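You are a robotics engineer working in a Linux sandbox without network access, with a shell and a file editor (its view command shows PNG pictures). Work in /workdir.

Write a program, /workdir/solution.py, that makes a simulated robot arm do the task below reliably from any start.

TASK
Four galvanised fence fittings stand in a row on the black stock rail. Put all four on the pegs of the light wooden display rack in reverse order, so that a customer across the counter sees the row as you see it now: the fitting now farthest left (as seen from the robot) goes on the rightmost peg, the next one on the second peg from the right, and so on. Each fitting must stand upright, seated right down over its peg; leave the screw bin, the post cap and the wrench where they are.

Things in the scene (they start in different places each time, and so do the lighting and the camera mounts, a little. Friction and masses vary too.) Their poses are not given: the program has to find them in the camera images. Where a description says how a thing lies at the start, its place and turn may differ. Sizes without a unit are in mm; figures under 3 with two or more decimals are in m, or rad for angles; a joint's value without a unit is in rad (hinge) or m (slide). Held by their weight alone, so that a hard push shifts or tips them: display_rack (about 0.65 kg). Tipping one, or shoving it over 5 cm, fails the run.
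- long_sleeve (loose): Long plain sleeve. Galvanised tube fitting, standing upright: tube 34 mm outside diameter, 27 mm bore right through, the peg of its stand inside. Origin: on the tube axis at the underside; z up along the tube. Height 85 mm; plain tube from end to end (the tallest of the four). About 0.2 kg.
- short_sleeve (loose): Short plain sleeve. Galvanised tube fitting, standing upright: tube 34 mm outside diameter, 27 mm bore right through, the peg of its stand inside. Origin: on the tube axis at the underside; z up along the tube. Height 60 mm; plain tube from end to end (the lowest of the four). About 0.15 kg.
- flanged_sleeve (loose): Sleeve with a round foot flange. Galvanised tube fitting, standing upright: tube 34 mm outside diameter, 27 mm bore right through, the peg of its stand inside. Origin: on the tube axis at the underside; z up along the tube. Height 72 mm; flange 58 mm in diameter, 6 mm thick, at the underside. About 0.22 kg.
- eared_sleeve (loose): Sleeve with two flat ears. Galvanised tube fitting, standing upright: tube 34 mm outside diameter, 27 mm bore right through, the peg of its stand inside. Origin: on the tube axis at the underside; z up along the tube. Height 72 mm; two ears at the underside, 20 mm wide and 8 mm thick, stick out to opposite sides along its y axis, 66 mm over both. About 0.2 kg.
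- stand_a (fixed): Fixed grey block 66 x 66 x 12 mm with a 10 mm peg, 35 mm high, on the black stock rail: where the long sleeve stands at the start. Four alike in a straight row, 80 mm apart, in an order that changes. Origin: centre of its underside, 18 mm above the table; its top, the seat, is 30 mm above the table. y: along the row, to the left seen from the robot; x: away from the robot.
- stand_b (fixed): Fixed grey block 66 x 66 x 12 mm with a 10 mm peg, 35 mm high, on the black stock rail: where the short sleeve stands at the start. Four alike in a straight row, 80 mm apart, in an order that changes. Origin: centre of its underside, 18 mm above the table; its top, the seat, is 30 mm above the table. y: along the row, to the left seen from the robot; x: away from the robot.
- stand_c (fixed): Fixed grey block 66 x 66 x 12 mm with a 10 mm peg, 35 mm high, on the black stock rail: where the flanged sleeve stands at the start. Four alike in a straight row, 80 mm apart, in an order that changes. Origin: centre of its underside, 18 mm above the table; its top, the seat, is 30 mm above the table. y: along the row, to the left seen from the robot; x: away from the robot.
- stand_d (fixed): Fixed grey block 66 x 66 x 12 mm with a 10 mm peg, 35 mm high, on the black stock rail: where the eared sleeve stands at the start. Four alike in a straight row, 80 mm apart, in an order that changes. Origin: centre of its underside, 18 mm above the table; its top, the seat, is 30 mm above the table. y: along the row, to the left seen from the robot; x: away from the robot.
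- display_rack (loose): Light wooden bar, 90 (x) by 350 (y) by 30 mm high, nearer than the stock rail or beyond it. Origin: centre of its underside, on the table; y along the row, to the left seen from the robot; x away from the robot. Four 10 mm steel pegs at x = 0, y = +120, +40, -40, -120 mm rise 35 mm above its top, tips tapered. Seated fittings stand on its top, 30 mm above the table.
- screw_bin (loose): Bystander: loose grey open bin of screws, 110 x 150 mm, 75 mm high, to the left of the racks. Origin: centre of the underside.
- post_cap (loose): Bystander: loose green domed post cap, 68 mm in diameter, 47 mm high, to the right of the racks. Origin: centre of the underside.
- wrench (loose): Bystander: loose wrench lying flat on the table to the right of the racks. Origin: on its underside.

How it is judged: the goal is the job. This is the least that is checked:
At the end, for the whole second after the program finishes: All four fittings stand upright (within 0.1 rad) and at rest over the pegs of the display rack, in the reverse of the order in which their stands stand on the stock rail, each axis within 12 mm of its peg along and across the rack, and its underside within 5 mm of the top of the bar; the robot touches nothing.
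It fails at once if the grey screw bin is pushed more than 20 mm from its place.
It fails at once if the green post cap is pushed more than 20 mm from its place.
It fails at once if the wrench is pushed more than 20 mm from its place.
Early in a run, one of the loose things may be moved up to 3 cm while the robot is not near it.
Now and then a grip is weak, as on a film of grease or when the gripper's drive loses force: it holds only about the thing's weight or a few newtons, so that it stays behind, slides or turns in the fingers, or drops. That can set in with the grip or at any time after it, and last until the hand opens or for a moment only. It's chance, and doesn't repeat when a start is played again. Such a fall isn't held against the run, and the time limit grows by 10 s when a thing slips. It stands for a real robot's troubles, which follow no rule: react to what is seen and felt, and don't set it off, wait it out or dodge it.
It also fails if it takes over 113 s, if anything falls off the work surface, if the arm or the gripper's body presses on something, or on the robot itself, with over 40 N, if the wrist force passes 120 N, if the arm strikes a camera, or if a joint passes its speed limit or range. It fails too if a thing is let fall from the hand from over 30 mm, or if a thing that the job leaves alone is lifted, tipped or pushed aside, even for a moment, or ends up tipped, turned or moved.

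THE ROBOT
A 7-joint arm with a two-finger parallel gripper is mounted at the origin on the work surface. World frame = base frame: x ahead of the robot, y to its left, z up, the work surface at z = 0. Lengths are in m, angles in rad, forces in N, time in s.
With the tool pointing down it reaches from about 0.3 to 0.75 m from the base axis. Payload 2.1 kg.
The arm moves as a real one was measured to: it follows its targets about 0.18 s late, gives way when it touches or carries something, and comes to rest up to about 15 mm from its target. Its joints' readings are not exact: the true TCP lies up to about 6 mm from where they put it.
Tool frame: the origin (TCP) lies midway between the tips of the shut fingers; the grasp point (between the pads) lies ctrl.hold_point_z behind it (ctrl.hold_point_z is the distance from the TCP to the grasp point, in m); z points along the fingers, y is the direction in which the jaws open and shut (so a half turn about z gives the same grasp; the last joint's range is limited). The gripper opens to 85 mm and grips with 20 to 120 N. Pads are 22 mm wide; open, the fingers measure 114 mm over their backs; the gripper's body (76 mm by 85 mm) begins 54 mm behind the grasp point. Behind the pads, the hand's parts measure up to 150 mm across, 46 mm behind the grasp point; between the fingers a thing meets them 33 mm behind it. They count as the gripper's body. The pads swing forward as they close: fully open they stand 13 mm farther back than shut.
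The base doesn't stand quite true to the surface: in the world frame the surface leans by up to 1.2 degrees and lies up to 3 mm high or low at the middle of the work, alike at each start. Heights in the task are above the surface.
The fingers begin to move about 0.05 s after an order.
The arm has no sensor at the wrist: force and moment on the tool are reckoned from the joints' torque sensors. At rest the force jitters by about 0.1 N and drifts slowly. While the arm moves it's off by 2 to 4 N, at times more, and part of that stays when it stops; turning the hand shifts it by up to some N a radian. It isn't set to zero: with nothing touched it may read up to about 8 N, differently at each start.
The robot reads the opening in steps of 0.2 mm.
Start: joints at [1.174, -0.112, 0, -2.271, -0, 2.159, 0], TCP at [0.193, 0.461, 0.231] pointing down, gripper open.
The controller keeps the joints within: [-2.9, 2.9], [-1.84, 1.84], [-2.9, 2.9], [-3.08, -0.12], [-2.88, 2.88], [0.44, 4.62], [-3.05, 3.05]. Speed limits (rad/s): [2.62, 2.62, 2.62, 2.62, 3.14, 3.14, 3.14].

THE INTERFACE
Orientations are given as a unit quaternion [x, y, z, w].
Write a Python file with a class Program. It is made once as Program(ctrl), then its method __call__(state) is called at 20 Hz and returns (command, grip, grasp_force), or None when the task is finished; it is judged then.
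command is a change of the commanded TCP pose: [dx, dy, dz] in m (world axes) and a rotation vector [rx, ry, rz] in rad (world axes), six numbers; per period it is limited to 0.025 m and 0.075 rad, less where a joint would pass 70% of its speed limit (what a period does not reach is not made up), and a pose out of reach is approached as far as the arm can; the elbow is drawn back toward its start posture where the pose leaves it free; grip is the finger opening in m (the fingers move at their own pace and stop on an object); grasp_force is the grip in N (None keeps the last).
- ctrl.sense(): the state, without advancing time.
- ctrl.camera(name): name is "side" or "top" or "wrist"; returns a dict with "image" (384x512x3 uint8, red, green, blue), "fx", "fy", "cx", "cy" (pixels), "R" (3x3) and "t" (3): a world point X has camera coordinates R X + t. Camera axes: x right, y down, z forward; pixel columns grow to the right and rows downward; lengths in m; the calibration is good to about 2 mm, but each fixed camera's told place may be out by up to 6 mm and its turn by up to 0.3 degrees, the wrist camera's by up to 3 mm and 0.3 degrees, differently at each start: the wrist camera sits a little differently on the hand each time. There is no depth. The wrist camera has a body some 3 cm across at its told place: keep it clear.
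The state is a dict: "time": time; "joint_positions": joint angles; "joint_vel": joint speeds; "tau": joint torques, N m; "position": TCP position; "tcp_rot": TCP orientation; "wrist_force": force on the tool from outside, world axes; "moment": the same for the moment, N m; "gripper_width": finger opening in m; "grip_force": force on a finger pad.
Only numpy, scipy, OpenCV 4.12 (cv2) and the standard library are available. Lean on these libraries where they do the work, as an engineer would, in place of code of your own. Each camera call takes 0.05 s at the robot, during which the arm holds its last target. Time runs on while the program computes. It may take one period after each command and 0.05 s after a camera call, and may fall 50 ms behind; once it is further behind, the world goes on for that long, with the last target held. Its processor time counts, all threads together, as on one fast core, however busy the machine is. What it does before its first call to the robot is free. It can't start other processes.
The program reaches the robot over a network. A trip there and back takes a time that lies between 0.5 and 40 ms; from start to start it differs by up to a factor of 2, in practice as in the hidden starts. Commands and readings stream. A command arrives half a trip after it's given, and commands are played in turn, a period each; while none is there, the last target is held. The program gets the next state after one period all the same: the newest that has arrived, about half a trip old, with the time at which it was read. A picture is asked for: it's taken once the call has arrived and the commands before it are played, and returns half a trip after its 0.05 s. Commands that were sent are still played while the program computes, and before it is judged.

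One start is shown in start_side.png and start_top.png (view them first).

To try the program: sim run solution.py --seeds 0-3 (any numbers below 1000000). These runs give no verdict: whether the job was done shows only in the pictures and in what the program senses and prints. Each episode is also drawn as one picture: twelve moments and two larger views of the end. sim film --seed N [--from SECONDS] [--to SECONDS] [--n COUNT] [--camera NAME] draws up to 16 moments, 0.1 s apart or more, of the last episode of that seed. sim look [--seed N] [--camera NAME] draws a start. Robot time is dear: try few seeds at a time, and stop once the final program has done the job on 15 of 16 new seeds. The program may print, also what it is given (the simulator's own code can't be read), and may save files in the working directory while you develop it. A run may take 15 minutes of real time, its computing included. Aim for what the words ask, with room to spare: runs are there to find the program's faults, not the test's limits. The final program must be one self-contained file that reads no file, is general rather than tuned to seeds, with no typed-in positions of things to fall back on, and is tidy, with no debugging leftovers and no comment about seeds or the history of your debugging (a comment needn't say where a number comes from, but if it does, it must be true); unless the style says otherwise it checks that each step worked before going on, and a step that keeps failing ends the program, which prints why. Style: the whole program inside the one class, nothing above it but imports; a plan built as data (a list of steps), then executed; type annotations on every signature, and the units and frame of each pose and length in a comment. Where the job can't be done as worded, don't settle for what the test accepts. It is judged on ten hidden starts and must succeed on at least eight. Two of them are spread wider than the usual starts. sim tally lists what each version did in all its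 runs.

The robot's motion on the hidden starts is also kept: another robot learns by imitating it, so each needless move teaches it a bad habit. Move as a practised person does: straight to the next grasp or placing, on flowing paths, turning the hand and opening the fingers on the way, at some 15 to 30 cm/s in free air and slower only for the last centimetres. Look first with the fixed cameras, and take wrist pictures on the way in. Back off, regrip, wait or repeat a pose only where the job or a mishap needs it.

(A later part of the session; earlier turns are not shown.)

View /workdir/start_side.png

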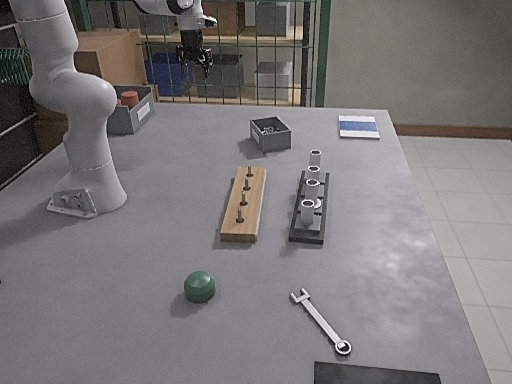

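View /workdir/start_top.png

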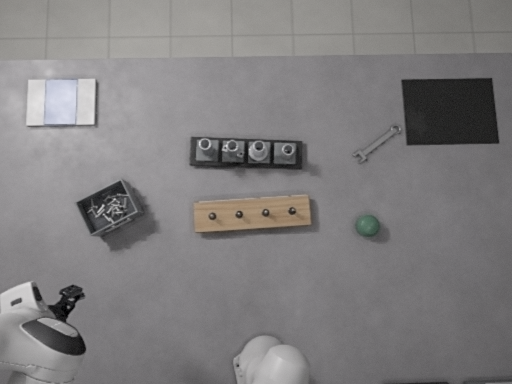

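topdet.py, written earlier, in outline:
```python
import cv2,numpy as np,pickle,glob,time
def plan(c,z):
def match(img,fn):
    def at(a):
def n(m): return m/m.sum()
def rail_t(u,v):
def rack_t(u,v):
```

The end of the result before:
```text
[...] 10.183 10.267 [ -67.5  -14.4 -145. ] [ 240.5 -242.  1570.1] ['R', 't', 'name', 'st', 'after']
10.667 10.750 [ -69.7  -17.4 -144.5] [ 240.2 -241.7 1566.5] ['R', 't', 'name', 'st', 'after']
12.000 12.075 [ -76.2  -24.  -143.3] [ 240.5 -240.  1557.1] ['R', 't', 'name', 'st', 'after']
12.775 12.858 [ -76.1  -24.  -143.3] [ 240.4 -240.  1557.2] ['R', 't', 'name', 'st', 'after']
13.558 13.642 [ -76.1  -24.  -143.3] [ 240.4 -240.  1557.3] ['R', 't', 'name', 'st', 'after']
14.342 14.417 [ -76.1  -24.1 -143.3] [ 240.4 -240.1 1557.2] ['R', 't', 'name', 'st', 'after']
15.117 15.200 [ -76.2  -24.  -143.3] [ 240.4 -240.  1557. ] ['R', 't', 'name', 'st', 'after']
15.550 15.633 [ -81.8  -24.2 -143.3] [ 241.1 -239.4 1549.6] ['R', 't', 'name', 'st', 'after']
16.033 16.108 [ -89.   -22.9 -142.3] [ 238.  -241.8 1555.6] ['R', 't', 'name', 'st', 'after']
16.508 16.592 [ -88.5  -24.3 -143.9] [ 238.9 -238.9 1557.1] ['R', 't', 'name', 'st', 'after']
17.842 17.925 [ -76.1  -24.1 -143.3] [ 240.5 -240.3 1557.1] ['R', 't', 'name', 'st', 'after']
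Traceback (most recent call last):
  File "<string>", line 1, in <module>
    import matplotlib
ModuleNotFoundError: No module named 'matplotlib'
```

```bash
cd /workdir; cat > z.py <<'E'
import pickle,cv2,numpy as np
T=[]
for f,L in (('94683',[(5,130,167),(6,188,188),(9,165,260),(11,185,253),(16,185,253)]),('78695',[(4,35,167),(6,193,240),(9,182,324),(10,182,324),(16,185,322)])):
    pics=pickle.load(open(f'data/p1_{f}.pkl','rb'))[1][2:]
    T.append(np.hstack([cv2.resize(cv2.getRectSubPix(pics[i]['image'],(120,120),(x,y)),None,fx=3.3,fy=3.3,interpolation=cv2.INTER_CUBIC) for i,x,y in L]))
cv2.imwrite('m.png',np.vstack(T)[...,::-1])
E
python3 z.py
cat > lagfit.py <<'E'
import pickle,numpy as np
from scipy.optimize import least_squares
from scipy.spatial.transform import Rotation as Rot
for f in('94683','78695'):
  log,_=pickle.load(open(f'data/p1_{f}.pkl','rb'))
  t=np.array([l[0]['time'] for l in log]); R0=Rot.from_quat(log[0][2]).inv()
  X=np.array([np.r_[l[0]['position'],(Rot.from_quat(l[0]['tcp_rot'])*R0).as_rotvec()[2]] for l in log]);U=np.array([np.r_[l[1],(Rot.from_quat(l[2])*R0).as_rotvec()[2]] for l in log])
  ts=np.r_[t[1:]-.05,t[-1]]; g=np.arange(0,t[-1],.005)
  def sim(p,k):
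    w,z,d,fr=p; u=U[np.clip(np.searchsorted(ts,g,'right')-1,0,None),k]; x=u[0];v=0;o=[]
    for a in u:
        v+=.005*(w*w*(a-x)-2*z*w*v); v-=np.clip(v,-.005*w*w*fr,.005*w*w*fr); x+=.005*v;o.append(x)
    return np.interp(t-d,g,o)-X[:,k]
  for k in range(4):
    r=least_squares(sim,[9,.8,.02,.002],args=(k,),x_scale=[1,.1,.01,.001]);print(f,k,r.x.round(4),r.fun.std().round(4),'lag',2*r.x[1]/r.x[0]+r.x[2])
E
python3 lagfit.py
```

View /workdir/m.png

```text
94683 0 [1.11639e+01 8.68700e-01 9.09000e-02 4.50000e-03] 0.0024 lag 0.24649235332398733
94683 1 [1.00468e+01 5.00400e-01 1.08300e-01 2.80000e-03] 0.0034 lag 0.20791914979889992
94683 2 [7.5585 0.8862 0.0292 0.    ] 0.003 lag 0.26374084027302114
94683 3 [10.2184  1.1405  0.1202  0.    ] 0.0143 lag 0.3434152526585755
78695 0 [1.09512e+01 1.32360e+00 8.30000e-03 1.90000e-03] 0.0036 lag 0.25001965650224267
78695 1 [8.998e+00 4.175e-01 1.009e-01 2.500e-03] 0.0031 lag 0.1937299897214619
78695 2 [12.4776  0.9896  0.128  -0.    ] 0.0018 lag 0.28664517615359597
78695 3 [3.30585e+01 3.18240e+00 1.53300e-01 1.43000e-02] 0.0114 lag 0.34583421409204
```

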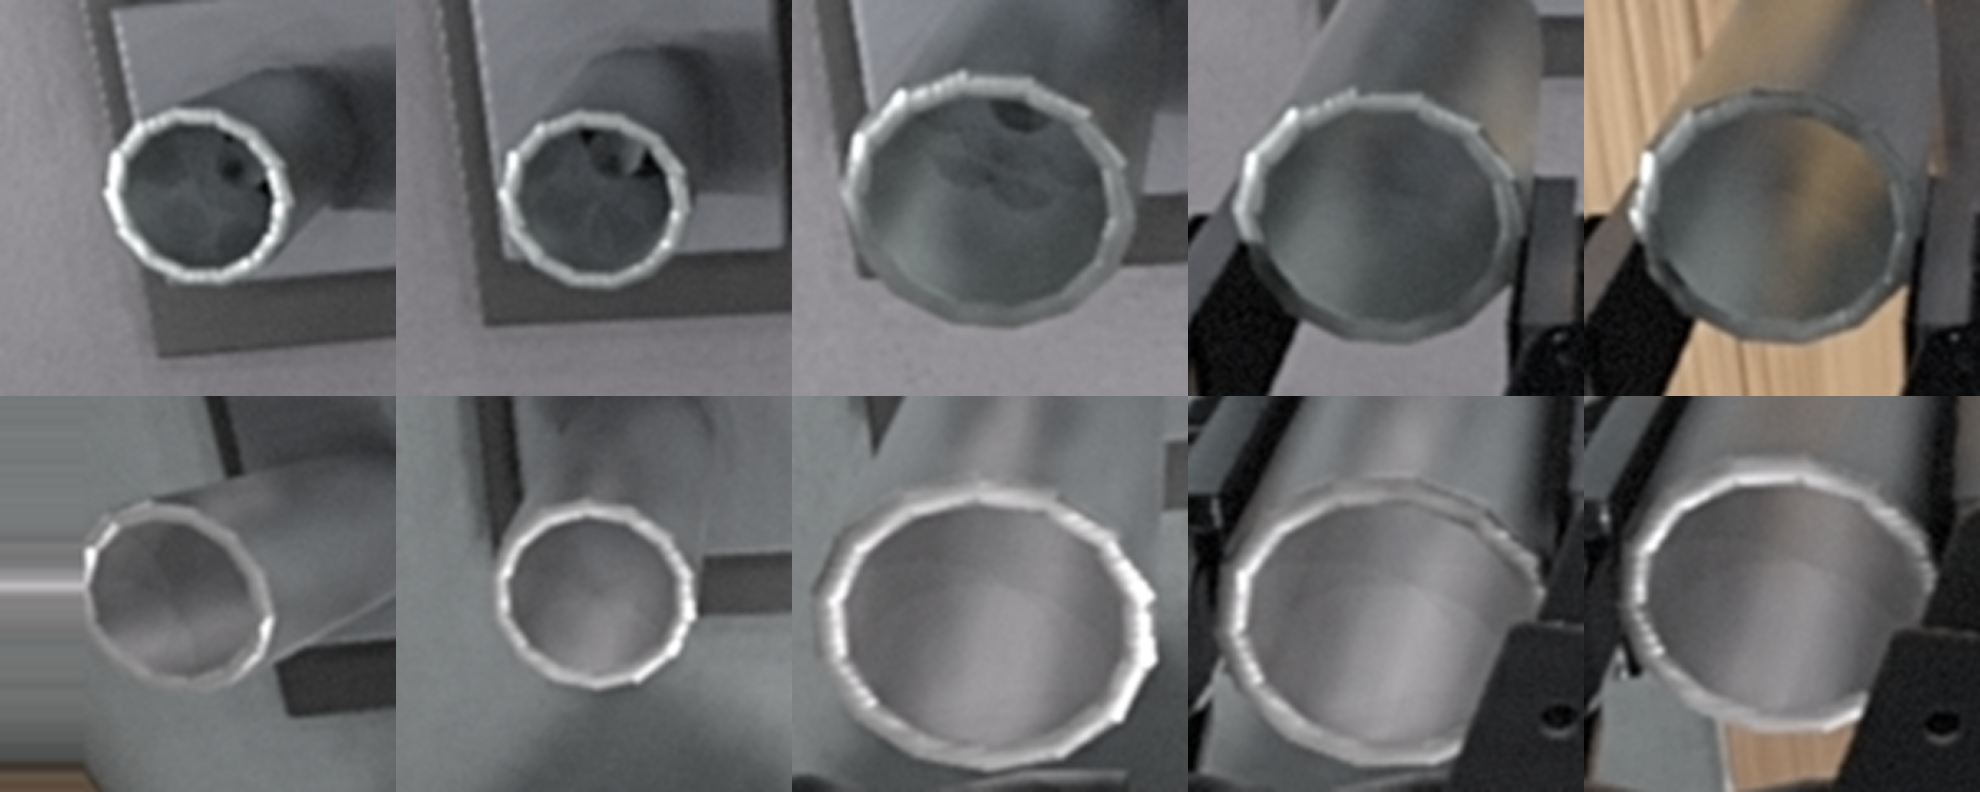

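```bash
cd /workdir; cat > proto.py <<'E'
import pickle,cv2,numpy as np,time
from topdet import detect
from scipy.spatial.transform import Rotation as Rot
np.set_printoptions(precision=1,suppress=True,linewidth=200)
cv2.setNumThreads(1)
def field(ch,knee):
    g=cv2.GaussianBlur(ch,(0,0),.8); gx=cv2.Sobel(g,-1,1,0,scale=1/8); gy=cv2.Sobel(g,-1,0,1,scale=1/8)
    m=gx*gx+gy*gy+knee**2
    return cv2.GaussianBlur(cv2.merge([(gx*gx-gy*gy)/m,2*gx*gy/m]),(0,0),.8)
def proj(c,X):
    Y=X@c['R'].T+c['t']; return Y[...,:2]/Y[...,2:]*[c['fx'],c['fy']]+[c['cx'],c['cy']]
def circle(r,n=24,at=(0,0,0)):
    a=np.arange(n)*2*np.pi/n; return np.stack([np.c_[r*np.cos(a),r*np.sin(a),0*a]+at,np.c_[-np.sin(a),np.cos(a),0*a]],1)
def rect(hx,hy,step,at=(0,0,0)):
    o=[]
    for s in(-1,1):
        o+=[[(s*hx,y,0),(0,1,0)] for y in np.arange(-hy+step/2,hy,step)]+[[(x,s*hy,0),(1,0,0)] for x in np.arange(-hx+step/2,hx,step)]
    o=np.array(o,float);o[:,0]+=at;return o
def score(c,F,o,sh):
    P=o[:,0]; d=proj(c,P+1e-3*o[:,1])-proj(c,P); a=2*np.arctan2(d[:,1],d[:,0])
    K=np.array([[c['fx'],0,c['cx']],[0,c['fy'],c['cy']],[0,0,1]])
    A=((P@c['R'].T+c['t'])@K.T).astype('f4');B=(sh@c['R'].T@K.T).astype('f4')
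    u,v,w=(B[:,k,None]+A[:,k] for k in range(3))
    s=cv2.remap(F,u/w,v/w,cv2.INTER_LINEAR)
    return -s.reshape(len(sh),-1)@np.c_[np.cos(a),np.sin(a)].ravel().astype('f4')/len(P)
def search(c,F,o,p,yaw,span,dz,step=.0015,dyaw=0):
    C=-c['R'].T@c['t']; zs=.006
    for it in range(3):
        ray=(p-C)/(p-C)[2]; n=round(span/step); m=round(dz/zs)
        g=np.mgrid[-n:n+1,-n:n+1,-m:m+1].reshape(3,-1).T@np.array([[step,0,0],[0,step,0],ray*zs])
        best=[]
        for y in ([yaw] if not dyaw or it==0 else yaw+np.linspace(-dyaw,dyaw,5)/3**(it-1)):
            w=o@Rot.from_euler('z',y).as_matrix().T; w[:,0]+=p; s=score(c,F,w,g); best.append((s.max(),s.argmax(),y))
        s,i,yaw=max(best); p=p+g[i]; span,dz,step,zs=step*1.3,zs*1.3*(dz>0),step/3,zs/3
    return p,yaw,s
if __name__=='__main__':
 for f in('94683','78695'):
  pics=pickle.load(open(f'data/p1_{f}.pkl','rb'))[1]; rack,rail=detect(pics[0]); W=pics[2:]
  def pt(b,v,z): return np.array([b[1]-np.sin(b[3])*v,b[2]+np.cos(b[3])*v,z])
  ring=np.r_[circle(.0137),circle(.0172)]
  for i,c in enumerate(W):
    im=c['image'].astype('f4'); t=time.time(); F=field(np.log(im[...,1]+20),.04)
    if 4<=i<=10:
        p,_,s=search(c,F,ring,pt(rail,.12,.102),0,.02,.024); t=time.time()-t
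        o=np.concatenate([rect(.033,.033,.011,(0,-.08*k,0)) for k in range(2)])
        q,y,s2=search(c,F,o,pt(rail,.12,.03),rail[3],.018,.012,dyaw=.03)
        print(i,'rim',p*1e3,round(s,2),round(t,3),'stand',q*1e3,round(y,3),round(s2,2),'h',round((p-q)[2]*1e3,1))
    if i>=10:
        a=W[10]['after'];c0=dict(c,R=W[10]['R'],t=W[10]['t'])
        p,_,s=search(c0,F,ring,a['position']+[0,0,.03],0,.012,.018); print(i,'    held',Rot.from_quat(a['tcp_rot']).inv().apply(p-a['position'])*1e3,round(s,2))
  for i,c in enumerate(W):
    if i in(14,15,16,17,22,23,24):
      im=c['image'].astype('f4'); v=-.12 if i<20 else .12
      for ch,kn in((im[...,0]-im[...,2],8),(np.log(im[...,0]+20),.1),(2*im[...,0]-im[...,2],25)):
        F=field(ch,kn)
        o=np.concatenate([circle(.011,24,(0,k-v,0)) for k in(-.12,-.04,.04,.12)]+[rect(.045,.175,.01,(0,-v,0))])
        q,y,s=search(c,F,o,pt(rack,v,.03),rack[3],.02,.012,.002,dyaw=.03)
        print(i,'rack',q*1e3,round(y,3),round(s,2),[round(float(search(c,F,circle(r),q,0,.002,0,.001)[2]),2) for r in(.01,.0105,.011,.0115,.012)])
E
python3 proto.py
```

```text
4 rim [676.9 185.6  75.3] 0.44 0.006 stand [667.2 184.2  32.7] 0.185 0.4 h 42.7
5 rim [664.5 184.9  87.3] 0.82 0.007 stand [663.1 182.3  35.3] 0.2 0.57 h 52.0
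6 rim [662.5 184.2  88. ] 0.82 0.004 stand [663.6 182.   33.3] 0.19 0.63 h 54.7
7 rim [662.3 184.1  88. ] 0.81 0.004 stand [663.2 181.5  35.3] 0.195 0.61 h 52.7
8 rim [661.8 184.5  89.3] 0.79 0.004 stand [663.1 181.9  34.7] 0.19 0.6 h 54.7
9 rim [660.9 185.   91.3] 0.6 0.004 stand [662.7 182.7  34. ] 0.19 0.56 h 57.3
10 rim [655.2 184.1  90.7] 0.63 0.004 stand [662.3 182.7  34.7] 0.195 0.55 h 56.0
10     held [ -5.9   1.4 -17.4] 0.41
11     held [ -6.9   1.2 -19.4] 0.42
12     held [ -5.7   1.6 -17.4] 0.43
13     held [-14.4   0.4 -31.5] 0.34
14     held [-14.5   0.6 -31.5] 0.37
15     held [ -4.5   2.1 -16.1] 0.36
16     held [ -5.6   1.6 -17.4] 0.36
17     held [ -5.7   1.6 -17.4] 0.35
18     held [ -5.6   1.6 -17.4] 0.36
19     held [ -5.7   1.6 -17.4] 0.35
20     held [-13.4   0.1 -29.4] 0.34
21     held [ -6.1   1.4 -18.1] 0.38
22     held [ -5.7   1.6 -17.4] 0.39
23     held [-15.7  -4.2 -34.1] 0.28
24     held [ -6.9   1.1 -19.4] 0.36
14 rack [482.8  26.   30. ] -0.015 0.06 [0.08, 0.07, 0.07, 0.07, 0.07]
14 rack [481.8  28.9  26.7] -0.015 0.11 [0.1, 0.11, 0.11, 0.11, 0.11]
14 rack [481.6  29.2  26. ] -0.02 0.08 [0.09, 0.09, 0.1, 0.1, 0.09]
15 rack [480.4 -14.4  19.3] -0.015 0.05 [0.07, 0.07, 0.07, 0.07, 0.07]
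15 rack [478.8 -12.8  24. ] -0.05 0.08 [0.12, 0.12, 0.12, 0.12, 0.12]
15 rack [479.7 -14.4  17.3] -0.02 0.06 [0.1, 0.1, 0.1, 0.1, 0.09]
16 rack [490.3 -12.6  24. ] -0.02 0.03 [0.04, 0.04, 0.04, 0.04, 0.04]
16 rack [492.6 -12.5  24.7] -0.015 0.07 [0.04, 0.06, 0.07, 0.07, 0.08]
16 rack [492.5 -12.7  25.3] -0.01 0.06 [0.05, 0.05, 0.06, 0.06, 0.06]
17 rack [494.5  -0.1  40.7] -0.06 0.03 [0.05, 0.05, 0.05, 0.06, 0.06]
17 rack [492.8  -4.4  32. ] -0.045 0.06 [0.09, 0.09, 0.09, 0.08, 0.08]
17 rack [492.5 -12.5  25.3] -0.015 0.05 [0.05, 0.06, 0.06, 0.06, 0.06]
22 rack [488.2 234.   47.3] -0.04 0.05 [0.08, 0.08, 0.08, 0.08, 0.08]
22 rack [489.2 274.6  22. ] -0.035 0.1 [0.04, 0.04, 0.04, 0.04, 0.03]
22 rack [492.1 252.8  20. ] -0.035 0.06 [0.11, 0.11, 0.1, 0.1, 0.1]
23 rack [489.4 234.8  40.7] -0.035 0.04 [0.16, 0.15, 0.14, 0.14, 0.13]
23 rack [489.8 256.2  26. ] -0.03 0.08 [0.07, 0.06, 0.07, 0.09, 0.1]
23 rack [489.5 235.8  32. ] -0.025 0.05 [0.08, 0.08, 0.07, 0.07, 0.04]
24 rack [488.2 226.9  44. ] -0.02 0.02 [0.06, 0.06, 0.06, 0.05, 0.05]
24 rack [489.7 235.   18. ] -0.02 0.06 [0.13, 0.12, 0.08, 0.09, 0.09]
24 rack [492.8 238.1   8. ] -0.02 0.03 [0.09, 0.09, 0.07, 0.07, 0.06]
4 rim [525.3 202.6 116. ] 0.53 0.004 stand [518.6 199.6  37.3] -0.18 0.58 h 78.7
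5 rim [523.5 202.9 113.3] 0.65 0.004 stand [518.1 198.   34. ] -0.175 0.69 h 79.3
6 rim [521.9 202.4 114. ] 0.75 0.004 stand [518.5 196.9  32.7] -0.18 0.8 h 81.3
7 rim [522.1 202.8 113.3] 0.73 0.004 stand [518.2 197.1  32.7] -0.175 0.78 h 80.7
8 rim [521.3 203.2 114. ] 0.68 0.004 stand [517.9 197.5  32.7] -0.18 0.79 h 81.3
9 rim [520.1 202.2 117.3] 0.55 0.004 stand [516.8 197.9  33.3] -0.175 0.62 h 84.0
10 rim [524.1 209.6 110. ] 0.41 0.004 stand [517.2 198.4  33.3] -0.18 0.56 h 76.7
10     held [  2.4   0.7 -46.7] 0.36
11     held [  4.7  -0.3 -38.7] 0.4
12     held [  4.2  -0.7 -39.4] 0.37
13     held [  4.7  -0.5 -38.7] 0.42
14     held [  4.5  -0.4 -38.7] 0.46
15     held [  4.5  -0.4 -38.7] 0.46
16     held [  4.1  -0.8 -39.4] 0.48
17     held [  4.1  -0.8 -39.4] 0.48
18     held [  4.1  -0.8 -39.4] 0.5
19     held [  4.6  -0.6 -38.7] 0.5
20     held [  4.7  -0.5 -38.7] 0.48
21     held [  3.7  -1.1 -40. ] 0.48
22     held [  4.1  -0.8 -39.4] 0.49
23     held [  4.   -0.9 -39.4] 0.49
24     held [  4.6  -0.7 -38.7] 0.49
14 rack [709.9   6.3  36. ] 0.105 0.23 [0.29, 0.34, 0.41, 0.46, 0.48]
14 rack [708.7   6.   38. ] 0.1 0.25 [0.32, 0.38, 0.5, 0.63, 0.66]
14 rack [709.    5.9  37.3] 0.1 0.22 [0.28, 0.32, 0.4, 0.51, 0.55]
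15 rack [708.    5.1  35.3] 0.105 0.19 [0.3, 0.35, 0.42, 0.47, 0.49]
15 rack [708.4   5.3  36.7] 0.1 0.18 [0.37, 0.44, 0.52, 0.63, 0.64]
15 rack [708.2   5.3  36.7] 0.1 0.15 [0.3, 0.35, 0.42, 0.52, 0.54]
16 rack [707.5   4.4  34. ] 0.105 0.17 [0.29, 0.33, 0.4, 0.46, 0.48]
16 rack [708.1   4.   36.7] 0.095 0.16 [0.37, 0.47, 0.58, 0.65, 0.65]
16 rack [707.9   4.1  38. ] 0.1 0.13 [0.3, 0.36, 0.46, 0.53, 0.53]
17 rack [707.5   4.2  34.7] 0.105 0.18 [0.29, 0.34, 0.42, 0.48, 0.5]
17 rack [708.2   3.9  38.7] 0.105 0.16 [0.38, 0.48, 0.59, 0.65, 0.63]
17 rack [707.9   3.9  38.7] 0.105 0.13 [0.3, 0.36, 0.46, 0.53, 0.52]
22 rack [684.  243.6  36. ] 0.105 0.22 [0.0, 0.0, 0.0, 0.0, 0.0]
22 rack [684.3 243.2  40.7] 0.105 0.24 [0.03, 0.05, 0.06, 0.06, 0.04]
22 rack [684.4 243.1  40. ] 0.105 0.19 [0.01, 0.01, 0.01, 0.01, 0.01]
23 rack [686.2 244.8  34.7] 0.105 0.2 [0.03, 0.03, 0.03, 0.03, 0.03]
23 rack [686.6 244.8  39.3] 0.105 0.16 [0.0, 0.0, 0.0, 0.0, 0.0]
23 rack [686.2 244.5  32.7] 0.105 0.15 [0.01, 0.01, 0.01, 0.01, 0.01]
24 rack [687.1 244.6  36. ] 0.105 0.23 [0.32, 0.38, 0.44, 0.49, 0.51]
24 rack [687.4 244.3  40.7] 0.105 0.21 [0.38, 0.44, 0.57, 0.63, 0.59]
24 rack [687.5 244.   40. ] 0.105 0.18 [0.31, 0.37, 0.48, 0.54, 0.53]
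```

```bash
cd /workdir; cat > solution.py <<'E'
from typing import Any, Callable, Generator, Iterator, Optional

import cv2
import numpy as np
from scipy.spatial.transform import Rotation


class Program:
    """Moves four fence fittings from the stock rail to the display rack, in reverse order.

    Lengths are in m, angles in rad, times in s and forces in N. Points, directions and
    orientations are in the world frame unless a comment names another frame.
    """

    Command = tuple[np.ndarray, float, float]
    Action = Generator[Command, None, Optional[str]]  # returns why it failed, or None
    Record = dict[str, Any]

    UP = np.array([0.0, 0.0, 1.0])
    PERIOD = 0.05  # s

    # The things, in m
    ROW = (0.12, 0.04, -0.04, -0.12)  # stands and pegs along their bar's y axis, left to right
    SEAT = 0.030  # top of a stand or of the rack, above the table
    PEG = 0.035  # tip of a peg above its seat
    HEIGHTS = (0.060, 0.072, 0.085)  # of the fittings
    BORE, TUBE = 0.0133, 0.0168  # radii of the inner and outer edge of a rim
    DISC = 0.012  # radius of the dark disc at the foot of a rack peg

    # The hand
    OPEN = 0.066  # m, finger opening on the way to a fitting
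    DEPTH = 0.038  # m, TCP below the rim of a gripped fitting
    FORCE = 60.0  # N, grip
    SPEED = 0.27  # m/s in free air
    ACCEL = 0.8  # m/s^2
    LAG = np.array([0.25, 0.21, 0.26, 0.28, 0.28, 0.33])  # s, along and about world x, y, z
    TRIES = 4  # per step

    def __init__(self, ctrl: Any) -> None:
        cv2.setNumThreads(1)
        self.ctrl = ctrl
        self.rim_outline = np.concatenate([self._circle(self.BORE), self._circle(self.TUBE, 36)])
        self.state = ctrl.sense()
        self.home = self._turn()  # orientation from which poses count their rotation vector
        # TCP poses as [x, y, z (m), rotation vector (rad)], world frame
        self.wanted = self._pose(self._tcp(), self.home)  # where the hand should be
        self.sent = self.wanted.copy()  # the controller's target
        self.expected = np.tile(self.wanted, (3, 1))  # stages of a model of the arm's lag
        self.trim = np.zeros(6)  # offset that makes up for friction and sag
        self.goal = self.wanted.copy()  # end of the current path
        self.clock = self.state["time"]
        self.pace = 1.0  # share of the planned speed
        self.grip = self.OPEN
        self.rail: Program.Record = {}
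        self.rack: Program.Record = {}
        self.fittings: list[Program.Record] = []
        self.mount = (np.eye(3), np.zeros(3))
        self.run = self._execute(self._plan())

    def __call__(self, state: Record) -> Optional[Command]:
        self.state = state
        return next(self.run, None)

    # ------------------------------------------------------------------ plan

    def _plan(self) -> list[Record]:
        steps = [{"name": "survey the table", "do": self._survey, "args": (), "back": 0}]
        for stand, peg in enumerate(reversed(range(len(self.ROW)))):
            steps += [
                {"name": f"pick fitting {stand + 1}", "do": self._pick, "args": (stand,), "back": 0},
                {"name": f"seat it on peg {peg + 1}", "do": self._place, "args": (stand, peg), "back": 1},
            ]
        return steps + [{"name": "withdraw", "do": self._withdraw, "args": (), "back": 0}]

    def _execute(self, plan: list[Record]) -> Iterator[Command]:
        failures = [0] * len(plan)
        index = 0
        while index < len(plan):
            step = plan[index]
            trouble = yield from step["do"](*step["args"])
            if trouble is None:
                index += 1
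                continue
            failures[index] += 1
            print(f"{self.state['time']:.1f} s, {step['name']}: {trouble}")
            if failures[index] == self.TRIES:
                print(f"Stopping: '{step['name']}' failed {self.TRIES} times.")
                return
            index -= step["back"]
        print("All four fittings are seated.")

    # ------------------------------------------------------------------ steps

    def _survey(self) -> Action:
        wrist = self.ctrl.camera("wrist")
        self.mount = (wrist["R"] @ self._turn().as_matrix(), wrist["R"] @ self._tcp() + wrist["t"])
        view = self._look("top")
        self.rack = self._find_bar(view, "rack")
        self.rail = self._find_bar(view, "rail")
        yield self._drive()
        if self.rack["score"] < 0.06:
            return "the display rack is not in sight"
        if self.rail["score"] < 0.12:
            return "the stock rail is not in sight"
        self.fittings = [{"height": self.HEIGHTS[1]} for _ in self.ROW]
        return None

    def _pick(self, stand: int) -> Action:
        fitting = self.fittings[stand]
        seat = self._seat(self.rail, stand)
        rim = seat + fitting["height"] * self.UP
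        self.grip = self.OPEN
        goal = self._pose(rim - self.DEPTH * self.UP, self._down(self.rail["yaw"]))
        marks, seen = [0.075, 0.02], False
        for left in self._follow(self._arch(goal[:3], seat[2] + 0.135, 0.05, 0.055), goal, 0.06):
            if marks and self._gap() < marks[0]:
                marks.pop(0)
                yield self._drive(early=True)
                found = self._find_on_stand(self._look("wrist"), stand)
                if found is not None:
                    rim, seen = found, True
                    self.goal = self._pose(rim - self.DEPTH * self.UP, self._down(self.rail["yaw"]))
            else:
                yield self._drive()
        if not seen:
            return "the fitting is not on its stand"
        yield from self._hold(0.6, lambda: np.linalg.norm(self._tcp() - self.goal[:3]) < 0.006)
        if not (yield from self._close()):
            return "the fingers did not close on the tube"
        turn = self._turn().inv()
        fitting["rim"] = turn.apply(rim - self._tcp())
        fitting["axis"] = turn.apply(self.UP) * [1, 0, 1]
        self._find_in_hand(self._look("wrist"), fitting)
        return None

    def _place(self, stand: int, peg: int) -> Action:
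        fitting = self.fittings[stand]
        goal = self._seated(fitting, peg)
        start = self._tcp()
        path = self._arch(goal[:3], max(start[2], goal[2]) + 0.11, 0.055, 0.065)
        cues = [lambda: self._tcp()[2] > start[2] + 0.025, lambda: self._gap() < 0.11, lambda: self._gap() < 0.03, lambda: self._tcp()[2] < self.goal[2] + 0.06]
        loads = []
        for left in self._follow(path, goal, 0.035):
            if self.state["gripper_width"] < 0.02:
                return "the fitting slipped out"
            loads.append(self.state["wrist_force"][2])
            if cues and cues[0]():
                cues.pop(0)
                yield self._drive(early=True)
                view = self._look("wrist")
                self._find_in_hand(view, fitting)
                if len(cues) < 3:
                    self._find_peg(view, peg)
                self.goal = self._seated(fitting, peg)
            else:
                yield self._drive()
        free = np.median(loads[-12:-2])
        while self.state["wrist_force"][2] < free + 4 and self.wanted[2] > self.goal[2] - 0.02:
            self.wanted[2] -= 0.025 * self.PERIOD
            yield self._drive(touching=True)
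        above = self._tcp()[2] - self.goal[2]
        if above > 0.012:
            return "the fitting stops short of its seat"
        self.wanted[2] = self._tcp()[2]
        self.grip = self.OPEN
        yield from self._hold(1.0, lambda: self.state["gripper_width"] > 0.038)
        return None

    def _withdraw(self) -> Action:
        goal = self.wanted + np.r_[0.08 * self.UP, 0, 0, 0]
        for _ in self._follow(np.linspace(self.wanted[:3], goal[:3], 30), goal, self.SPEED):
            yield self._drive()
        yield from self._hold(0.3)
        return None

    def _seated(self, fitting: Record, peg: int) -> np.ndarray:
        turn = self._down(self.rack["yaw"])
        turn = Rotation.align_vectors([self.UP], [turn.apply(fitting["axis"])])[0] * turn
        foot = fitting["rim"] - fitting["height"] * fitting["axis"]
        return self._pose(self._seat(self.rack, peg) - turn.apply(foot), turn)

    def _close(self) -> Generator[Command, None, bool]:
        self.grip = 0.0
        widths = []
        while len(widths) < 30 and not (len(widths) > 4 and widths[-2] - widths[-1] < 0.002):
            yield self._drive(touching=True)
            widths.append(self.state["gripper_width"])
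        return 0.026 < widths[-1] < 0.040

    # ------------------------------------------------------------------ motion

    def _tcp(self) -> np.ndarray:
        return np.array(self.state["position"])

    def _turn(self) -> Rotation:
        return Rotation.from_quat(self.state["tcp_rot"])

    def _pose(self, point: np.ndarray, turn: Rotation) -> np.ndarray:
        return np.r_[point, (turn * self.home.inv()).as_rotvec()]

    def _gap(self) -> float:
        return float(np.linalg.norm((self._tcp() - self.goal[:3])[:2]))

    @staticmethod
    def _down(yaw: float) -> Rotation:
        return Rotation.from_euler("xz", [np.pi, yaw + np.pi / 2])

    def _seat(self, bar: Record, index: int) -> np.ndarray:
        return bar["centre"] + Rotation.from_euler("z", bar["yaw"]).apply([0, self.ROW[index], 0])

    def _arch(self, end: np.ndarray, top: float, rise: float, fall: float) -> np.ndarray:
        start = self.wanted[:3]
        across = (end - start) * [1, 1, 0]
        bend = across * min(0.5, 0.09 / max(np.linalg.norm(across), 1e-6))
        over_start, over_end = np.r_[start[:2], top], np.r_[end[:2], top]
        u = np.linspace(0, 1, 30)[:, None]
        parts = [start[None]]
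        if start[2] < top - 0.01:
            foot = np.r_[start[:2], min(start[2] + rise, (start[2] + 2 * top) / 3)]
            parts.append((1 - u) ** 2 * foot + 2 * u * (1 - u) * over_start + u**2 * (over_start + bend))
        entry = over_end + (parts[-1][-1] - over_end) * min(1.0, np.linalg.norm(bend) / max(np.linalg.norm(parts[-1][-1] - over_end), 1e-6))
        parts.append((1 - u) ** 2 * entry + 2 * u * (1 - u) * over_end + u**2 * (end + fall * self.UP))
        return np.concatenate(parts + [end[None]])

    def _follow(self, path: np.ndarray, goal: np.ndarray, landing: float) -> Iterator[float]:
        run = np.r_[0, np.cumsum(np.linalg.norm(np.diff(path, axis=0), axis=1))]
        s, ds = np.linspace(0, max(run[-1], 1e-4), 120, retstep=True)
        points = np.stack([np.interp(s, run, c) for c in path.T], axis=1)
        bend = np.linalg.norm(np.gradient(np.gradient(points, ds, axis=0), ds, axis=0), axis=1)
        share = np.clip((s - min(0.04, s[-1] / 4)) / max(s[-1] - 0.11, s[-1] / 2), 0, 1)
        turns = self.wanted[3:] + np.outer(share**2 * (3 - 2 * share), goal[3:] - self.wanted[3:])
        twist = np.linalg.norm(np.gradient(turns, ds, axis=0), axis=1)
        speed = np.minimum.reduce([np.sqrt(self.ACCEL / (bend + 1e-6)), 1.0 / (twist + 1e-6),
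                                   np.minimum(self.SPEED, landing + 1.8 * (s[-1] - s))])
        speed[0] = 0
        speed = np.sqrt(np.min(speed**2 + 2 * self.ACCEL * np.abs(s[:, None] - s), axis=1))
        times = np.r_[0, np.cumsum(2 * ds / (speed[1:] + speed[:-1]))]
        poses = np.c_[points, turns]
        self.goal, self.pace = goal.copy(), 1.0
        shift = np.zeros((2, 6))
        now, last = 0.0, self.state["time"] - self.PERIOD
        while now < times[-1]:
            now += self.pace * min(self.state["time"] - last, 3 * self.PERIOD)
            last = self.state["time"]
            shift[0] += 0.45 * (self.goal - goal - shift[0])
            shift[1] += 0.45 * (shift[0] - shift[1])
            self.wanted = np.array([np.interp(now, times, c) for c in poses.T]) + shift[1]
            yield float(s[-1] - np.interp(now, times, s))

    def _hold(self, limit: float, until: Callable[[], bool] = lambda: False) -> Iterator[Command]:
        end = self.state["time"] + limit
        while self.state["time"] < end and not until():
            yield self._drive(touching=True)

    def _drive(self, early: bool = False, touching: bool = False) -> Command:
        dt = float(np.clip(self.state["time"] - self.clock, 0.01, 0.3))
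        self.clock = self.state["time"]
        before = getattr(self, "before", self.wanted)
        for source in np.linspace(before, self.wanted, 9)[:-1]:
            self.expected += (np.vstack([source, self.expected[:-1]]) - self.expected) * dt / 8 / ((self.LAG + 0.02) / 3)
        error = self.expected[-1] - self._pose(self._tcp(), self._turn())
        moving = (self.expected[-2] - self.expected[-1]) / (self.LAG / 3)
        flat = np.hypot(*moving[:2])
        trust = 1 / (1 + (np.r_[flat, flat, moving[2:]] / [0.12, 0.12, 0.06, 0.2, 0.2, 0.1]) ** 2)
        trust[2] *= not touching
        limit = np.repeat([0.015, 0.05], 3)
        self.trim = np.clip(self.trim + np.repeat([2.8, 1.5], 3) * trust * error * min(dt, 0.1), -limit, limit)
        step = self.wanted + self.trim + 0.35 * trust * error - self.sent
        if early:
            step += (self.wanted - before) * 0.04 / dt
        self.before = self.wanted.copy()
        step /= max(1.0, np.linalg.norm(step[:3]) / 0.024, np.linalg.norm(step[3:]) / 0.07)
        twist = Rotation.from_rotvec(self.sent[3:] + step[3:]) * Rotation.from_rotvec(self.sent[3:]).inv()
        self.sent += step
        return np.r_[step[:3], twist.as_rotvec()], self.grip, self.FORCE

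    # ------------------------------------------------------------------ vision

    def _look(self, camera: str) -> Record:
        view = dict(self.ctrl.camera(camera))
        view["K"] = np.array([[view["fx"], 0, view["cx"]], [0, view["fy"], view["cy"]], [0, 0, 1]])
        view["eye"] = -view["R"].T @ view["t"]
        red = cv2.GaussianBlur(cv2.log(view["image"][..., 0].astype(np.float32) + 20), (0, 0), 0.8)
        gx, gy = cv2.Sobel(red, -1, 1, 0, scale=1 / 8), cv2.Sobel(red, -1, 0, 1, scale=1 / 8)
        power = gx * gx + gy * gy + 0.03**2
        view["edges"] = cv2.GaussianBlur(cv2.merge([(gy * gy - gx * gx) / power, -2 * gx * gy / power]), (0, 0), 0.8)
        return view

    def _find_bar(self, view: Record, kind: str) -> Record:
        cell, corner = 0.003, np.array([0.15, -0.5, self.SEAT - (0.008 if kind == "rail" else 0)])
        to_image = view["K"] @ np.c_[view["R"][:, :2] * cell, view["R"] @ corner + view["t"]]
        plan = cv2.warpPerspective(view["image"], to_image, (260, 334), flags=cv2.INTER_LINEAR | cv2.WARP_INVERSE_MAP, borderMode=cv2.BORDER_REPLICATE).astype(np.float32)
        grey = plan.mean(axis=2)
        plan = np.log(grey + 20) if kind == "rail" else (plan[..., 0] - plan[..., 2]) / (grey + 10)
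        x, y = np.meshgrid(np.arange(-48, 49) * cell, np.arange(-70, 71) * cell)

        def match(yaw: float) -> tuple[float, float, tuple[int, int]]:
            u, v = np.abs(np.cos(yaw) * x + np.sin(yaw) * y), np.abs(np.cos(yaw) * y - np.sin(yaw) * x)
            bar = (u < 0.045) & (v < 0.175)
            around = (u < 0.057) & (v < 0.187) & ~bar
            template = bar / bar.sum() - around / around.sum()
            if kind == "rail":
                stands = (u < 0.033) & (np.abs(np.abs(v - 0.08) - 0.04) < 0.033)
                black = bar & ~stands
                template = (around / around.sum() + stands / stands.sum()) / 2 - black / black.sum()
            _, score, _, at = cv2.minMaxLoc(cv2.matchTemplate(plan, template.astype(np.float32), cv2.TM_CCORR))
            return score, yaw, at

        rough = max(map(match, np.linspace(-0.56, 0.56, 15)))[1]
        score, yaw, at = max(map(match, rough + np.linspace(-0.045, 0.045, 7)))
        centre = np.r_[corner[:2] + cell * np.array(at) - [x[0, 0], y[0, 0]], self.SEAT]
        return {"centre": centre, "yaw": yaw, "score": score}

    def _find_on_stand(self, view: Record, stand: int) -> Optional[np.ndarray]:
        outline = np.concatenate([self._box(0.033, 0.033, y - self.ROW[stand]) for y in self.ROW])
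        seat, yaw, score = self._match(view, outline, self._seat(self.rail, stand), self.rail["yaw"], 0.02, 0.012, 0.03)
        if score > 0.25:
            self._anchor(self.rail, stand, seat, yaw)
        seat = self._seat(self.rail, stand)
        rim, _, score = self._match(view, self.rim_outline, seat + self.HEIGHTS[1] * self.UP, 0.0, 0.014, 0.018)
        if score < 0.35:
            return None
        self.fittings[stand]["height"] = min(self.HEIGHTS, key=lambda h: abs(rim[2] - seat[2] - h))
        return rim

    def _find_peg(self, view: Record, peg: int) -> bool:
        outline = np.concatenate([self._circle(self.DISC, 32, y - self.ROW[peg]) for y in self.ROW[:peg + 1]]
                                 + [self._box(0.045, 0.175, -self.ROW[peg])])
        for reach in (0.008, 0.05):
            seat, yaw, score = self._match(view, outline, self._seat(self.rack, peg), self.rack["yaw"], reach, 0.006, 0.04)
            seat, _, score = self._match(view, self._circle(self.DISC), seat, 0.0, 0.0015, 0.0)
            if score > 0.45:
                self._anchor(self.rack, peg, seat, yaw)
                return True
        return False

    def _find_in_hand(self, view: Record, fitting: Record) -> bool:
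        turn, shift = self.mount
        view = dict(view, R=turn, t=shift, eye=-turn.T @ shift)
        rim, _, score = self._match(view, self.rim_outline, fitting["rim"], 0.0, 0.008, 0.003)
        if score > 0.25:
            fitting["rim"] = rim
        return score > 0.25

    def _anchor(self, bar: Record, index: int, seat: np.ndarray, yaw: float) -> None:
        bar["yaw"] = yaw
        bar["centre"] = bar["centre"] + seat - self._seat(bar, index)

    @staticmethod
    def _circle(radius: float, count: int = 24, y: float = 0.0) -> np.ndarray:
        a = np.linspace(0, 2 * np.pi, count, endpoint=False)
        return np.stack([np.c_[radius * np.cos(a), radius * np.sin(a) + y, 0 * a], np.c_[-np.sin(a), np.cos(a), 0 * a]], axis=1)

    @staticmethod
    def _box(half_x: float, half_y: float, y: float) -> np.ndarray:
        sides = [[(k * half_x, y + v, 0), (0, 1, 0)] for k in (-1, 1) for v in np.arange(0.0055 - half_y, half_y, 0.011)]
        ends = [[(u, y + k * half_y, 0), (1, 0, 0)] for k in (-1, 1) for u in np.arange(0.0055 - half_x, half_x, 0.011)]
        return np.array(sides + ends)

    @staticmethod
    def _score(view: Record, outline: np.ndarray, origin: np.ndarray, shifts: np.ndarray) -> np.ndarray:
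        lens = view["K"] @ view["R"]
        points = (outline[:, 0] + origin - view["eye"]) @ lens.T
        ahead = points + 1e-3 * outline[:, 1] @ lens.T
        pixels = points[:, :2] / points[:, 2:]
        inside = np.all((pixels > 0) & (pixels < view["edges"].shape[1::-1]), axis=1)
        if inside.sum() < 16:
            return np.zeros(len(shifts))
        along = (ahead[:, :2] / ahead[:, 2:] - pixels)[inside]
        angle = 2 * np.arctan2(along[:, 1], along[:, 0])
        u, v, w = (shifts @ lens.T).T.astype(np.float32)[:, :, None] + points[inside].T.astype(np.float32)[:, None]
        found = cv2.remap(view["edges"], u / w, v / w, cv2.INTER_LINEAR).reshape(len(shifts), -1)
        return found @ np.c_[np.cos(angle), np.sin(angle)].ravel().astype(np.float32) / len(angle)

    def _match(self, view: Record, outline: np.ndarray, origin: np.ndarray, yaw: float, reach: float,
               depth: float, swing: float = 0.0) -> tuple[np.ndarray, float, float]:
        step, z_step = 0.0015, min(0.006, max(depth, 1e-6))
        for yaws in ([0], np.linspace(-1, 1, 5), np.linspace(-0.3, 0.3, 5)):
            ray = (origin - view["eye"]) / (origin - view["eye"])[2]
            n, m = round(reach / step), round(depth / z_step)
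            shifts = np.mgrid[-n:n + 1, -n:n + 1, -m:m + 1].reshape(3, -1).T @ np.array([[step, 0, 0], [0, step, 0], z_step * ray])
            yaws = np.unique(yaw + swing * np.array(yaws))
            scores = np.array([self._score(view, outline @ Rotation.from_euler("z", a).as_matrix().T, origin, shifts) for a in yaws])
            i, j = np.unravel_index(scores.argmax(), scores.shape)
            origin, yaw = origin + shifts[j], float(yaws[i])
            reach, depth, step, z_step = step, z_step * (depth > 0), step / 3, z_step / 3
        return origin, yaw, float(scores.max())
E
cat > hooks.py <<'E'

import pickle, os
np.set_printoptions(precision=1,suppress=True,linewidth=200)
_P=Program
class Program(_P):
    def __init__(s,ctrl):
        s.L=[];s.V=[];s.M=[]
        super().__init__(ctrl)
    def _look(s,cam):
        v=super()._look(cam); s.V.append({k:v[k] for k in('image','fx','fy','cx','cy','R','t')}|{'name':cam,'time':s.state['time']})
        if len(s.V)==1: s.f=open('/workdir/data/run_%d.pkl'%(int(abs(v['t'][0])*1e9)%1000000),'wb'); print('log',s.f.name)
        pickle.dump(('V',s.V[-1]),s.f); return v
    def _match(s,view,o,p,yaw,*a):
        r=super()._match(view,o,p,yaw,*a)
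        import sys
        pickle.dump(('M',(s.state['time'],len(s.V)-1,sys._getframe(1).f_code.co_name,len(o),p,r)),s.f); return r
    def __call__(s,st):
        g=s.grip
        r=super().__call__(st)
        pickle.dump(('L',(st,s.wanted.copy(),s.goal.copy(),s.trim.copy(),s._pose(s._tcp(),s._turn()),s.grip,s.pace)),s.f); s.f.flush()
        return r
E
cat > go.sh <<'E'
cat solution.py hooks.py $2 > dev.py; sim run dev.py --seeds $1
E
cat > lg.py <<'E'
import pickle,sys,numpy as np,cv2
np.set_printoptions(precision=1,suppress=True,linewidth=200)
def load(i):
    D={'V':[],'M':[],'L':[]}; f=open(f'data/run_{i}.pkl','rb')
    while 1:
        try:k,v=pickle.load(f)
        except Exception:return D
        D[k].append(v)
if __name__=='__main__':
  D=load(sys.argv[2]); m=sys.argv[1]
  if m=='m':
    for t,i,n,l,p,r in D['M']: print('%.2f'%t,i,n,l,r[0]*1e3,'d',(r[0]-p)*1e3,'%.3f %.2f'%r[1:])
  if m=='l':
    a,b,k=map(float,sys.argv[3:6])
    for st,w,g,tr,x,gr,pace in [l for l in D['L'] if a<=l[0]['time']<=b][::int(k)]:
        print('%.2f'%st['time'],'x-g',((x-g)*1e3).round(1),'w-g',(w-g)[:3]*1e3,'trim',tr[:3]*1e3,'F',st['wrist_force'],'%.1f %.0f'%(st['gripper_width']*1e3,st['grip_force']),'%.1f'%pace)
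  if m=='v':
    I=[int(i) for i in sys.argv[3].split(',')] if len(sys.argv)>3 else range(len(D['V']))
    T=[cv2.putText(D['V'][i]['image'].copy(),'%d %.1f'%(i,D['V'][i]['time']),(5,20),0,.7,(255,0,0),2) for i in I]
    while len(T)%4: T.append(T[0]*0)
    cv2.imwrite('m.png',np.vstack([np.hstack(T[i:i+4]) for i in range(0,len(T),4)])[...,::-1])
E
sh go.sh 0-1
```

```text
seed 0: ran (26.12 s, 0.09 s of it while the program computed)
  peaks (forces smoothed over 0.04 s; joint_speed as a share of its limit): {'wrist_N': 5.85, 'joint_speed': 0.45}
  printed:
    log /workdir/data/run_425098.pkl
    All four fittings are seated.
seed 1: ran (25.38 s)
  peaks (forces smoothed over 0.04 s; joint_speed as a share of its limit): {'wrist_N': 6.67, 'joint_speed': 0.47}
  printed:
    log /workdir/data/run_681584.pkl
    All four fittings are seated.
seed 0 drawn, picture: /workdir/pics/film_6_0.png
seed 1 drawn, picture: /workdir/pics/film_6_1.png
2 run
```

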